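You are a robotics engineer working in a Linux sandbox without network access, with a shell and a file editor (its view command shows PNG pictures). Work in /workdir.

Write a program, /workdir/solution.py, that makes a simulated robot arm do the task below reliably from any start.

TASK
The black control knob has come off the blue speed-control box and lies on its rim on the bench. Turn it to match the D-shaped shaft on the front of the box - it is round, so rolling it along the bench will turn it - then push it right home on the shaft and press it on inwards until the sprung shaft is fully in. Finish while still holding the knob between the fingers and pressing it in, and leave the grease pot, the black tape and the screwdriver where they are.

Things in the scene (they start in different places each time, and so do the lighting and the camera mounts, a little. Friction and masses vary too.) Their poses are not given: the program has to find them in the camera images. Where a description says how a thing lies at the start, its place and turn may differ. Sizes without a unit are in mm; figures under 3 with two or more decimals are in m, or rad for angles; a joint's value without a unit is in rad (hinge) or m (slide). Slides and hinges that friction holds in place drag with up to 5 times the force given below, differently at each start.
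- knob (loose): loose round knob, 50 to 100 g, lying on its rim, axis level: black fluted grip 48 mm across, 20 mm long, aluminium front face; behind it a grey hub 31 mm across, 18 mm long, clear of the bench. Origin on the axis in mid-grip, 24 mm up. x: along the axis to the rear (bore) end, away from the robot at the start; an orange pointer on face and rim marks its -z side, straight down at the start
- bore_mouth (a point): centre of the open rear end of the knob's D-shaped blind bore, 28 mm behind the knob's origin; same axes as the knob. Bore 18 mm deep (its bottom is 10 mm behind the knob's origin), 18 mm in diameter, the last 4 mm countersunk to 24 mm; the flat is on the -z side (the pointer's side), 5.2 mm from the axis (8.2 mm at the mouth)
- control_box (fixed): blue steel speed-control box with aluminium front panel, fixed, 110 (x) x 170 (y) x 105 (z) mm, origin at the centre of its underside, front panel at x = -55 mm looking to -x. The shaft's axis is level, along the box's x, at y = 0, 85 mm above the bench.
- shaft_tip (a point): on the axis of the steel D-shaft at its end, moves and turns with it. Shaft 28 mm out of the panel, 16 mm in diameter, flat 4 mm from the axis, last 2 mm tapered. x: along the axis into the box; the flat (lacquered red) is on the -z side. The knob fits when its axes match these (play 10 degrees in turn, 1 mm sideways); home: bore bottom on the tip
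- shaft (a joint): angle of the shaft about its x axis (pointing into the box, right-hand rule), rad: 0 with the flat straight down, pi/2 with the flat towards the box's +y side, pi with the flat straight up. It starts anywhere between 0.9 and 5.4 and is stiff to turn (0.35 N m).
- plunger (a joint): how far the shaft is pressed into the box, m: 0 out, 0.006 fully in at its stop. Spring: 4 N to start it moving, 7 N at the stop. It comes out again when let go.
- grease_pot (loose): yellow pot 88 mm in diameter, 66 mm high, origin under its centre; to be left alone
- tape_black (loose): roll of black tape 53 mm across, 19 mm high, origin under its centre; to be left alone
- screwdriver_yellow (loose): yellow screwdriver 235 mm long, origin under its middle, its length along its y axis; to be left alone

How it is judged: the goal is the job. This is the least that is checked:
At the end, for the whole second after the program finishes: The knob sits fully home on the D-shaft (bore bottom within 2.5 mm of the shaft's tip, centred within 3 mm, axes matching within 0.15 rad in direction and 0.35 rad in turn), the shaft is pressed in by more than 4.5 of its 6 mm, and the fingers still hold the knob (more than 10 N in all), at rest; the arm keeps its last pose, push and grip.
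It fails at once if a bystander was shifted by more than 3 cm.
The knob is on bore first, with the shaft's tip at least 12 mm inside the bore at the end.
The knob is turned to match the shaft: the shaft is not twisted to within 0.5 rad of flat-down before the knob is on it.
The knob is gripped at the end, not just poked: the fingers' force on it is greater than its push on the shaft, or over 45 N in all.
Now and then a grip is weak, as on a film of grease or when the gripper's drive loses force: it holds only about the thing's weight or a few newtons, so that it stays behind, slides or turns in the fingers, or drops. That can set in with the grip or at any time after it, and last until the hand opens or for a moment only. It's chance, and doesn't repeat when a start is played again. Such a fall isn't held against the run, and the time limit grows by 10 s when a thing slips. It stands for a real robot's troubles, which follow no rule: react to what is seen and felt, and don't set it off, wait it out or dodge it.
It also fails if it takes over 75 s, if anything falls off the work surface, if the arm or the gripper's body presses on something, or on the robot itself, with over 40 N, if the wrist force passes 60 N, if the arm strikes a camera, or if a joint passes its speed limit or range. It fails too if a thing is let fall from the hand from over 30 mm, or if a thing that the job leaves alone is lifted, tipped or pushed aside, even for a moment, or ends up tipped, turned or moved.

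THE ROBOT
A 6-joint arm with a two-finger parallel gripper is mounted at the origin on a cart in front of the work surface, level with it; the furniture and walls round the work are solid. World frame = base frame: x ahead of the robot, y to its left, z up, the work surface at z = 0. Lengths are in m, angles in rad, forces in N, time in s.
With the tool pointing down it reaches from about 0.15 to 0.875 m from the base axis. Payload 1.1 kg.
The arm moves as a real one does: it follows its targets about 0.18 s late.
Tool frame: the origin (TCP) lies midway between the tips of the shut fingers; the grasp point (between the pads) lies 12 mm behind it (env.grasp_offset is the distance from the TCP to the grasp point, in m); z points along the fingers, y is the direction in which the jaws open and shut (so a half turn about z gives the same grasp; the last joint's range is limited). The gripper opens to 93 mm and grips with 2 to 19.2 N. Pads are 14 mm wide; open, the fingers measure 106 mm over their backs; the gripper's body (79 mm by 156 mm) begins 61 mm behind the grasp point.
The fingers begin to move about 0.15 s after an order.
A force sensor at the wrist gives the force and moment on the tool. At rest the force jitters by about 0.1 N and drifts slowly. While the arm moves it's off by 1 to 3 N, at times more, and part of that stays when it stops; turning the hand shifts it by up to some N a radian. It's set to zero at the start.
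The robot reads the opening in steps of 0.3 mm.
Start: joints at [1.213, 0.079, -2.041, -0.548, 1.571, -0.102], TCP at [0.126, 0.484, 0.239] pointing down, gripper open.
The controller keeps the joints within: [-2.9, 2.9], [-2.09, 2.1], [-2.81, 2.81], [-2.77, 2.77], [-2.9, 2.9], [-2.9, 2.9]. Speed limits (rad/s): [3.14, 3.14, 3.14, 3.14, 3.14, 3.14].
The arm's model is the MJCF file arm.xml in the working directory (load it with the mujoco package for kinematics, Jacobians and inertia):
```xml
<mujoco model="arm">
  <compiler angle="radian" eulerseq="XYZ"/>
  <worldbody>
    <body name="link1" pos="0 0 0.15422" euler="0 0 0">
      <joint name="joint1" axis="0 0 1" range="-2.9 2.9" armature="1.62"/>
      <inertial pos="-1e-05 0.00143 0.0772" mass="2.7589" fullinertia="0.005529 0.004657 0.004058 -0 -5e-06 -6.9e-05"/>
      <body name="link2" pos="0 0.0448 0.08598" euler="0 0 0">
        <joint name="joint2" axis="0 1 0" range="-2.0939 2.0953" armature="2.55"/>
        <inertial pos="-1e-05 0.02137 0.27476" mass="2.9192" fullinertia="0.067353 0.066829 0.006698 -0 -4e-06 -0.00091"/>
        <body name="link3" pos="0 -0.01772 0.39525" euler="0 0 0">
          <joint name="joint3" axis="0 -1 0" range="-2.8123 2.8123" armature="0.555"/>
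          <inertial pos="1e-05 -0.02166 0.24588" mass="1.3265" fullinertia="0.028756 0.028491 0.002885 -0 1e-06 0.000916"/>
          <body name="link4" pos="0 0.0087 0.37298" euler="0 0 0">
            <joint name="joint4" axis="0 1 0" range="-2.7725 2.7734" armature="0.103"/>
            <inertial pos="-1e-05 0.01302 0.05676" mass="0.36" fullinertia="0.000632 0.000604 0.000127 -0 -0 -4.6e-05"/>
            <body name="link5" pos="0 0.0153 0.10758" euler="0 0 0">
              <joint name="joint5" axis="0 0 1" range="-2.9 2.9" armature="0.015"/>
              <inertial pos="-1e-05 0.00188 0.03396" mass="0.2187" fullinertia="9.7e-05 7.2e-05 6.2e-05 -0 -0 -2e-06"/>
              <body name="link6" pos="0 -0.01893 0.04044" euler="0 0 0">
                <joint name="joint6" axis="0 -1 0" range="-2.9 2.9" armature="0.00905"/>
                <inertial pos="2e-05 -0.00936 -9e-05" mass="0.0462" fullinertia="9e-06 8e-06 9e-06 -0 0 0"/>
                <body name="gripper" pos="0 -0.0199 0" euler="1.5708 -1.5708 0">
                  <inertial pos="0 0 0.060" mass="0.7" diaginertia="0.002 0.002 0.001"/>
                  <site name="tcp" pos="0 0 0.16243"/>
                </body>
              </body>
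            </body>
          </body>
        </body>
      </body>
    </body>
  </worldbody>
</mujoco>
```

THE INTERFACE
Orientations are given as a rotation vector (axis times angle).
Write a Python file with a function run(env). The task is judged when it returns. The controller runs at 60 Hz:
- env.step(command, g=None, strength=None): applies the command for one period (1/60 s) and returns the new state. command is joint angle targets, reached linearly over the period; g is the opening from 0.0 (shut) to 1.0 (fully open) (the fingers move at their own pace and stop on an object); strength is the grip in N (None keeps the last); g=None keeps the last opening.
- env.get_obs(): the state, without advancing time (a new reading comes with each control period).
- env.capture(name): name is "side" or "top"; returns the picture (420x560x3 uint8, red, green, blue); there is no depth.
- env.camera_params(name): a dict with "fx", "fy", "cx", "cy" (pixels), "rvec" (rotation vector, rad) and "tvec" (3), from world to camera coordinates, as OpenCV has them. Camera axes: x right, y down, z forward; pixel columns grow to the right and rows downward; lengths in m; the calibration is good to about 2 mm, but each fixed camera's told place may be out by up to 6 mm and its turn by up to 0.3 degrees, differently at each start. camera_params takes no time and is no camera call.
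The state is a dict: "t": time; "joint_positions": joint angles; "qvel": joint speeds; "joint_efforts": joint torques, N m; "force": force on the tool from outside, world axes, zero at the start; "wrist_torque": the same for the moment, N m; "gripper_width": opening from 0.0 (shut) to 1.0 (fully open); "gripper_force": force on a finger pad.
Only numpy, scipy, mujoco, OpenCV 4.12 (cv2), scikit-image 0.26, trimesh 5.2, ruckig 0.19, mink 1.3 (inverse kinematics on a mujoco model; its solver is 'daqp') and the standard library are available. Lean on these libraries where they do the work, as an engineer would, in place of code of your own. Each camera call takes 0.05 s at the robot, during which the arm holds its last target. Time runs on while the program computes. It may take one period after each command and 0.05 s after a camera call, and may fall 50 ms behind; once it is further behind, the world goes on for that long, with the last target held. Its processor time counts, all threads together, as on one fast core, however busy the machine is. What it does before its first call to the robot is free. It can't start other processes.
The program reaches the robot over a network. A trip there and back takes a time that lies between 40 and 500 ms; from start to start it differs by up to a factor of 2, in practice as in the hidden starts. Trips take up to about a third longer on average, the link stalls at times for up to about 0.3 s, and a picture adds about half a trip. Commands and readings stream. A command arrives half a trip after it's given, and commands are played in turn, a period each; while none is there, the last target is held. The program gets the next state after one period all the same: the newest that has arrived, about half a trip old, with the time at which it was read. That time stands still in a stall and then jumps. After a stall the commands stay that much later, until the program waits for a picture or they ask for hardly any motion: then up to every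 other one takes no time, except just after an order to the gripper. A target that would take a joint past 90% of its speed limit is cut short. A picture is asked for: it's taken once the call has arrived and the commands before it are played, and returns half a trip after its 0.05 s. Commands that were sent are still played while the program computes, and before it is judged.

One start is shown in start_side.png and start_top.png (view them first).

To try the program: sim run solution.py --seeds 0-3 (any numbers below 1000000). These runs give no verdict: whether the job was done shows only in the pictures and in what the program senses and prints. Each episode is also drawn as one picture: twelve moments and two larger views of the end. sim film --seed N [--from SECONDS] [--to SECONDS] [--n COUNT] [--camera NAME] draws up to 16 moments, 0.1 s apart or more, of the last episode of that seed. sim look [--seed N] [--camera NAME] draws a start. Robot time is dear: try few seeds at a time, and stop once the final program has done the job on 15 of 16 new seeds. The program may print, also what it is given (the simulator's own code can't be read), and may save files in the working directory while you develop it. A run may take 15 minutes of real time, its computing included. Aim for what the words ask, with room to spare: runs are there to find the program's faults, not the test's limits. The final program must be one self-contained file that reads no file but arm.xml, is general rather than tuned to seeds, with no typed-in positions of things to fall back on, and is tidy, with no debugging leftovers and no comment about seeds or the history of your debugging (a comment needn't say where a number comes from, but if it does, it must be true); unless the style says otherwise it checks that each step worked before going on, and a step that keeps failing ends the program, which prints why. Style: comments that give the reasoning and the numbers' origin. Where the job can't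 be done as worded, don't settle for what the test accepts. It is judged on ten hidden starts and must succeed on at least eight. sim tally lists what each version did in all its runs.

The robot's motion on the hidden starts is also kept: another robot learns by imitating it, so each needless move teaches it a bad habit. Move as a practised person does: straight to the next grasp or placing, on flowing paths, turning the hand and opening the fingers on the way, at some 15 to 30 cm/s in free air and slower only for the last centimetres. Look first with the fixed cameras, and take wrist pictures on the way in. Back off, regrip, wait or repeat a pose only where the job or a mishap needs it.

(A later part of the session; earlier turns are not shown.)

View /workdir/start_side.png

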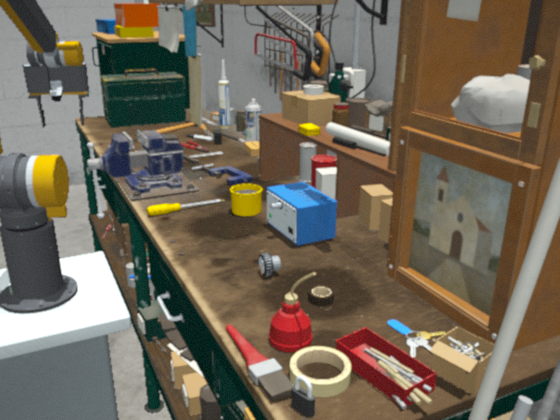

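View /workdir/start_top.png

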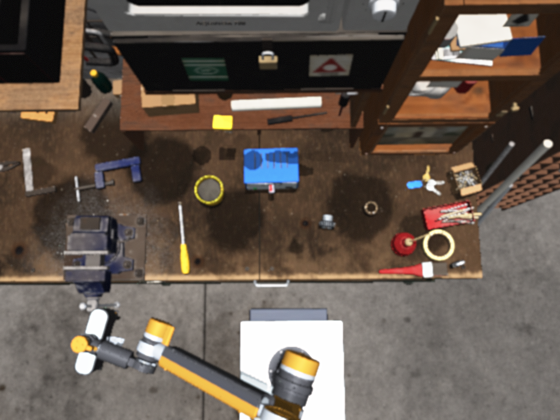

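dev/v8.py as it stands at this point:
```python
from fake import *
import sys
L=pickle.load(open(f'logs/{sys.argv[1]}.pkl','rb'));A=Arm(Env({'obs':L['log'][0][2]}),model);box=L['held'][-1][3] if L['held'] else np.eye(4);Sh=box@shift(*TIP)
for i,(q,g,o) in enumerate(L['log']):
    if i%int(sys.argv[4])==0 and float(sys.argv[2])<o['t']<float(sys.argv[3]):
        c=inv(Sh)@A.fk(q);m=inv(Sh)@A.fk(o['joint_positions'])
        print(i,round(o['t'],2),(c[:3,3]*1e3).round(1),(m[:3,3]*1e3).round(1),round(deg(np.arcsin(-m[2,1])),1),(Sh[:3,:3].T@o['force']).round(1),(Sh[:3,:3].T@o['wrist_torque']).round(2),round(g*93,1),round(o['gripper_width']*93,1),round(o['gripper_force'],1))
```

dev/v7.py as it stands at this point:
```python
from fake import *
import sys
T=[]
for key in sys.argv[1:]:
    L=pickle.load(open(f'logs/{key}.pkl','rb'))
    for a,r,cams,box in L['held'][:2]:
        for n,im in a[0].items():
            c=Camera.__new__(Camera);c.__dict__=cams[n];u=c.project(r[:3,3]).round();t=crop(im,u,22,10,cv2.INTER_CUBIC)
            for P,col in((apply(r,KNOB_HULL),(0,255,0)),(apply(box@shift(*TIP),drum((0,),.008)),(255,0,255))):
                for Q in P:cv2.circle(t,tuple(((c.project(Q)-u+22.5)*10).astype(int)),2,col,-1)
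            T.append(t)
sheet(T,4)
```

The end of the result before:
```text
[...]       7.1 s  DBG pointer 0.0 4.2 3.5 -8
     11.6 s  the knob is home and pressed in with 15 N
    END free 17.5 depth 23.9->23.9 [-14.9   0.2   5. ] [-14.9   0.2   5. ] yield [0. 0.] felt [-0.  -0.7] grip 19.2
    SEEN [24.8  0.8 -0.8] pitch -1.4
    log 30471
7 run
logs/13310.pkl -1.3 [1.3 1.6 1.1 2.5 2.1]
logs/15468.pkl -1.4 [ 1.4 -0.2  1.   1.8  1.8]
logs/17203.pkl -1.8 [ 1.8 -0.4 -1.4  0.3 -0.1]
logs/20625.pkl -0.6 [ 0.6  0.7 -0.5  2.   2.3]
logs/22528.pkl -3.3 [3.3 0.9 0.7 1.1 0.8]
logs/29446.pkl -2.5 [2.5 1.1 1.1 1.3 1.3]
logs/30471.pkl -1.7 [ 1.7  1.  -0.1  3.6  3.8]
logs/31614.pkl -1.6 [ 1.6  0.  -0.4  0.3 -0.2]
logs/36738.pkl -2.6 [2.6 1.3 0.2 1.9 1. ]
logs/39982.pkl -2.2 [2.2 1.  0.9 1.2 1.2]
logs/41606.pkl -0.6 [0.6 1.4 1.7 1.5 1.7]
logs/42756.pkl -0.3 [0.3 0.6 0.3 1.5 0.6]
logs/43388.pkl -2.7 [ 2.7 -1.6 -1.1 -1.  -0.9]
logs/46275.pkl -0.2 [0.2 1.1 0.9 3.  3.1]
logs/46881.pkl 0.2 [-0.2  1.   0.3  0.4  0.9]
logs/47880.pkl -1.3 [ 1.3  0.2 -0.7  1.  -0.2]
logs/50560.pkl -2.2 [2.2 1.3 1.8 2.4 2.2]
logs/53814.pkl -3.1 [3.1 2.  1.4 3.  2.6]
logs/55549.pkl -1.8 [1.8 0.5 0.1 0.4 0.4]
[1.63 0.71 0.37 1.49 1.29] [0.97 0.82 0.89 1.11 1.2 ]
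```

```bash
cd /workdir; sed -i "s/L\['held'\]\[:2\]/L['held'][1:3]/" dev/v7.py; python dev/v7.py 50560 15468 22528; python dev/v8.py 15468 9 15 9; python dev/v8.py 50560 8.4 12 9
```

View /workdir/z.png

```text
423 9.14 [-18.4   2.5  -6.7] [-28.5   2.1  -6.7] 20.8 [-0.1  0.5 -0.7] [-0.21  0.25 -0.01] 24.0 47.5 19.2
432 9.3 [-17.5   2.5  -6.7] [-23.9   2.5  -6.7] 20.8 [ 0.3 -0.3 -0.5] [-0.21  0.26  0.01] 24.0 47.5 19.2
441 9.43 [-15.7   2.5  -6.7] [-20.7   2.8  -6.8] 20.7 [-2.5 -1.   0.2] [-0.3   0.59  0.05] 24.0 47.5 19.2
450 9.59 [-13.9   2.5  -6.2] [-19.2   3.   -7.2] 20.7 [-4.5 -1.8  0.8] [-0.38  0.79  0.07] 24.0 47.5 19.2
459 9.75 [-13.5   2.5  -5.8] [-17.7   2.9  -7.2] 20.7 [-5.4 -1.4  0.6] [-0.35  0.89  0.12] 24.0 47.5 19.2
468 9.9 [-13.3   2.4  -5.5] [-16.    2.9  -7.2] 20.7 [-5.8 -1.7  0.2] [-0.39  0.99  0.14] 24.0 47.5 19.2
477 10.04 [-13.3   2.4  -5.3] [-15.2   2.9  -7.2] 20.7 [-5.7 -1.5  0.3] [-0.43  1.02  0.11] 24.0 47.5 19.2
486 10.19 [-13.3   2.1  -5.4] [-14.8   2.8  -7.2] 20.7 [-5.6 -1.9  0.9] [-0.38  0.99  0.13] 24.0 47.5 19.2
495 10.34 [-13.3   1.7  -5.5] [-14.8   2.8  -7.3] 20.7 [-5.7 -1.6  0.6] [-0.37  0.97  0.14] 24.0 47.5 19.2
504 10.5 [-13.3   1.4  -5.7] [-14.4   1.8  -7.8] 19.7 [-5.1 -1.2  0.8] [-0.18  0.83  0.23] 24.0 47.5 19.2
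513 10.65 [-13.3   1.   -5.8] [-14.3   1.2  -8. ] 17.2 [-4.8 -1.1  1.1] [-0.3   0.88  0.1 ] 24.0 47.5 19.2
522 10.8 [-13.3   0.6  -5.9] [-13.9   0.6  -7.7] 14.3 [-1.  -1.9  2.9] [-0.3   0.17 -0.11] 24.0 47.5 19.2
531 10.95 [-12.1   0.5  -6.6] [-12.9   0.1  -7.1] 11.3 [-0.6 -1.3  0.1] [-0.29  0.27 -0.1 ] 24.0 47.5 19.2
540 11.09 [-8.   0.5 -6.9] [-12.8  -0.3  -7.2] 8.5 [ 0.1 -1.6  0.3] [-0.28  0.24 -0.11] 24.0 47.5 19.2
549 11.24 [-6.3  0.4 -7. ] [-12.7  -0.5  -7.5] 6.2 [-1.4 -2.9  0.5] [-0.51  0.4  -0.26] 24.0 47.5 19.2
558 11.4 [-5.6  0.3 -6.7] [-10.5  -0.6  -7.2] 5.5 [-3.  -3.8 -0.6] [-0.67  0.71 -0.32] 24.0 47.5 19.2
567 11.53 [-5.1  0.1 -6.5] [-8.1 -0.7 -6.9] 5.4 [-3.4 -4.5 -0.8] [-0.8   0.81 -0.4 ] 24.0 47.5 19.2
576 11.7 [-4.  -0.2 -6.3] [-6.8 -0.7 -7. ] 5.3 [-4.  -5.7 -0.4] [-0.91  0.89 -0.45] 24.0 47.5 19.2
585 11.84 [-3.1 -0.5 -6.1] [-6.3 -0.7 -7. ] 5.3 [-4.3 -6.2 -0.4] [-0.97  0.95 -0.48] 24.0 47.5 19.2
594 12.0 [-2.5 -0.9 -6.1] [-5.4 -0.7 -6.7] 5.2 [-4.2 -5.6 -0.8] [-0.88  0.95 -0.41] 24.0 47.5 19.2
603 12.14 [-1.7 -1.2 -6. ] [-4.7 -0.8 -6.7] 5.3 [-4.5 -5.  -0.6] [-0.81  1.01 -0.36] 24.0 47.5 19.2
612 12.3 [-1.  -1.5 -6. ] [-4.1 -0.8 -6.7] 5.3 [-4.6 -4.3 -1. ] [-0.7   1.05 -0.32] 24.0 47.5 19.2
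621 12.44 [-0.3 -1.8 -6. ] [-3.5 -0.8 -6.7] 5.3 [-5.1 -3.8 -0.9] [-0.63  1.09 -0.27] 24.0 47.5 19.2
630 12.59 [ 0.3 -2.1 -5.9] [-2.9 -0.9 -6.7] 5.4 [-4.9 -3.2 -0.7] [-0.54  1.16 -0.22] 24.0 47.5 19.2
639 12.75 [ 0.9 -2.2 -5.8] [-2.3 -0.9 -6.7] 5.4 [-5.7 -2.6 -0.6] [-0.46  1.18 -0.15] 24.0 47.5 19.2
648 12.9 [ 1.5 -2.3 -5.7] [-1.7 -0.9 -6.7] 5.4 [-6.  -2.4 -0.8] [-0.39  1.23 -0.12] 24.0 47.5 19.2
657 13.05 [ 2.  -2.3 -5.6] [-1.2 -0.9 -6.7] 5.4 [-6.4 -2.1 -0.6] [-0.35  1.27 -0.09] 24.0 47.5 19.2
666 13.18 [ 2.5 -2.3 -5.6] [-0.9 -0.9 -6.7] 5.5 [-6.6 -1.9 -0.8] [-0.33  1.29 -0.08] 24.0 47.5 19.2
675 13.34 [ 2.9 -2.3 -5.5] [-0.4 -0.9 -6.7] 5.5 [-6.7 -1.8 -1.1] [-0.33  1.34 -0.07] 24.0 47.5 19.2
684 13.49 [ 3.4 -2.3 -5.5] [ 0.1 -0.9 -6.7] 5.5 [-7.  -1.8 -0.9] [-0.34  1.37 -0.07] 24.0 47.5 19.2
693 13.64 [ 3.7 -2.3 -5.3] [ 0.2 -0.9 -6.8] 5.5 [-8.9 -2.4  0.6] [-0.35  1.65 -0.07] 24.0 47.5 19.2
702 13.8 [ 3.9 -2.3 -4.8] [ 0.3 -0.9 -6.9] 5.5 [-11.2  -2.7   1.8] [-0.4   1.92 -0.06] 24.0 47.5 19.2
711 13.95 [ 4.  -2.3 -4.3] [ 0.4 -0.9 -7. ] 5.4 [-13.3  -3.    2.9] [-0.43  2.13 -0.06] 24.0 47.5 19.2
720 14.09 [ 4.  -2.3 -4. ] [ 0.4 -0.9 -7.1] 5.4 [-14.1  -3.4   4.3] [-0.44  2.21 -0.05] 24.0 47.5 19.2
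729 14.24 [ 4.  -2.3 -4. ] [ 0.4 -0.8 -7.2] 5.4 [-15.   -3.4   5.6] [-0.45  2.24 -0.06] 24.0 47.5 19.2
738 14.4 [ 4.  -2.3 -4. ] [ 0.4 -0.9 -7.1] 5.4 [-14.4  -3.3   4.7] [-0.43  2.21 -0.06] 24.0 47.5 19.2
747 14.54 [ 4.  -2.3 -4. ] [ 0.4 -0.9 -7.1] 5.4 [-14.2  -3.2   4.2] [-0.43  2.19 -0.05] 24.0 47.5 19.2
756 14.7 [ 4.  -2.3 -4. ] [ 0.4 -0.9 -7.1] 5.4 [-14.1  -3.1   4.1] [-0.43  2.19 -0.06] 24.0 47.5 19.2
387 8.42 [-33.4   0.8  -7. ] [-37.4  -0.   -7. ] 7.6 [ 0.1 -0.1 -0.4] [-0.1   0.27  0.01] 24.0 47.5 18.6
396 8.57 [-28.9   0.9  -7. ] [-37.1  -0.1  -6.9] 7.6 [ 0.2 -0.2 -0.5] [-0.09  0.28  0.01] 24.0 47.5 18.6
405 8.71 [-24.4   0.9  -7. ] [-34.5  -0.4  -5.9] 7.5 [ 0.8  0.3 -0.7] [-0.09  0.27  0.02] 24.0 47.5 18.6
414 8.87 [-19.9   0.9  -7. ] [-30.3   0.3  -6. ] 7.5 [ 0.4  0.3 -0.6] [-0.09  0.27  0.01] 24.0 47.5 18.6
423 9.02 [-17.8   0.9  -7. ] [-26.    0.7  -6.6] 7.6 [ 0.4 -0.4 -0.7] [-0.08  0.27  0.02] 24.0 47.5 18.6
432 9.17 [-16.7   0.9  -7. ] [-21.7   0.9  -6.9] 7.6 [ 0.1  0.1 -0.3] [-0.11  0.27  0.01] 24.0 47.5 18.6
441 9.32 [-14.    0.9  -7. ] [-18.8   0.9  -7. ] 7.6 [ 0.5  0.  -0.6] [-0.09  0.26  0.  ] 24.0 47.5 18.6
450 9.46 [-11.8   0.9  -7. ] [-17.3   0.9  -7. ] 7.6 [ 0.4 -0.  -0.6] [-0.1   0.26  0.01] 24.0 47.5 18.6
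459 9.62 [-9.9  0.9 -7. ] [-15.    0.9  -7. ] 7.6 [-0.1 -0.3 -0.5] [-0.09  0.27  0.02] 24.0 47.5 18.6
468 9.76 [-7.5  0.9 -7. ] [-12.8   0.9  -7. ] 7.6 [ 0.3 -0.  -0.9] [-0.08  0.25  0.02] 24.0 47.5 18.6
477 9.92 [-5.4  0.9 -7. ] [-10.7   0.9  -7. ] 7.6 [ 0.4 -0.2 -0.3] [-0.09  0.27  0.01] 24.0 47.5 18.6
486 10.06 [-3.3  0.9 -7. ] [-8.6  0.9 -7. ] 7.6 [ 0.1 -0.1 -0.4] [-0.09  0.27  0.02] 24.0 47.5 18.6
495 10.22 [-1.1  0.9 -7. ] [-6.5  0.9 -7.1] 7.6 [-1.2 -0.1  0.8] [-0.09  0.44  0.03] 24.0 47.5 18.6
504 10.35 [ 0.9  0.9 -6.9] [-4.7  0.9 -7.1] 7.6 [-1.9 -0.1  0.9] [-0.09  0.46  0.03] 24.0 47.5 18.6
513 10.52 [ 3.   0.9 -6.8] [-2.3  0.9 -7.1] 7.6 [-3.7 -0.7  1.9] [-0.06  0.72  0.09] 24.0 47.5 19.2
522 10.66 [ 4.1  0.9 -6.4] [-0.6  0.9 -7.1] 7.6 [-4.8 -0.6  2.3] [-0.05  0.84  0.1 ] 24.0 47.5 19.2
531 10.81 [ 4.4  0.9 -6. ] [ 1.4  0.9 -7.1] 7.6 [-5.5 -0.1  2.4] [-0.07  0.96  0.12] 24.0 47.5 19.2
540 10.96 [ 5.5  0.9 -5.7] [ 2.7  0.9 -7.1] 7.6 [-6.3 -0.6  2.6] [-0.08  1.07  0.13] 24.0 47.5 19.2
549 11.12 [ 6.4  0.9 -5.6] [ 3.2  0.9 -7.1] 7.6 [-6.4 -0.4  2.2] [-0.1   1.13  0.13] 24.0 47.5 19.2
558 11.26 [ 6.9  0.9 -5.5] [ 3.6  0.9 -7.2] 7.6 [-9.3 -0.5  3.3] [-0.09  1.49  0.18] 24.0 47.5 19.2
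567 11.42 [ 7.2  0.9 -4.6] [ 3.7  0.9 -7.4] 7.6 [-14.4  -1.    6.1] [-0.04  2.06  0.29] 24.0 47.5 19.2
576 11.57 [ 7.4  0.9 -3.8] [ 3.8  1.  -7.5] 7.6 [-18.   -1.    8.2] [-0.01  2.44  0.35] 24.0 47.5 19.2
585 11.71 [ 7.5  0.9 -3.7] [ 3.8  1.  -7.6] 7.6 [-18.9  -1.4   9.6] [-0.02  2.39  0.33] 24.0 47.5 19.2
594 11.85 [ 7.6  0.9 -3.6] [ 4.   0.9 -7.5] 7.6 [-18.1  -1.    8.5] [0.02 2.47 0.37] 24.0 47.5 19.2
```

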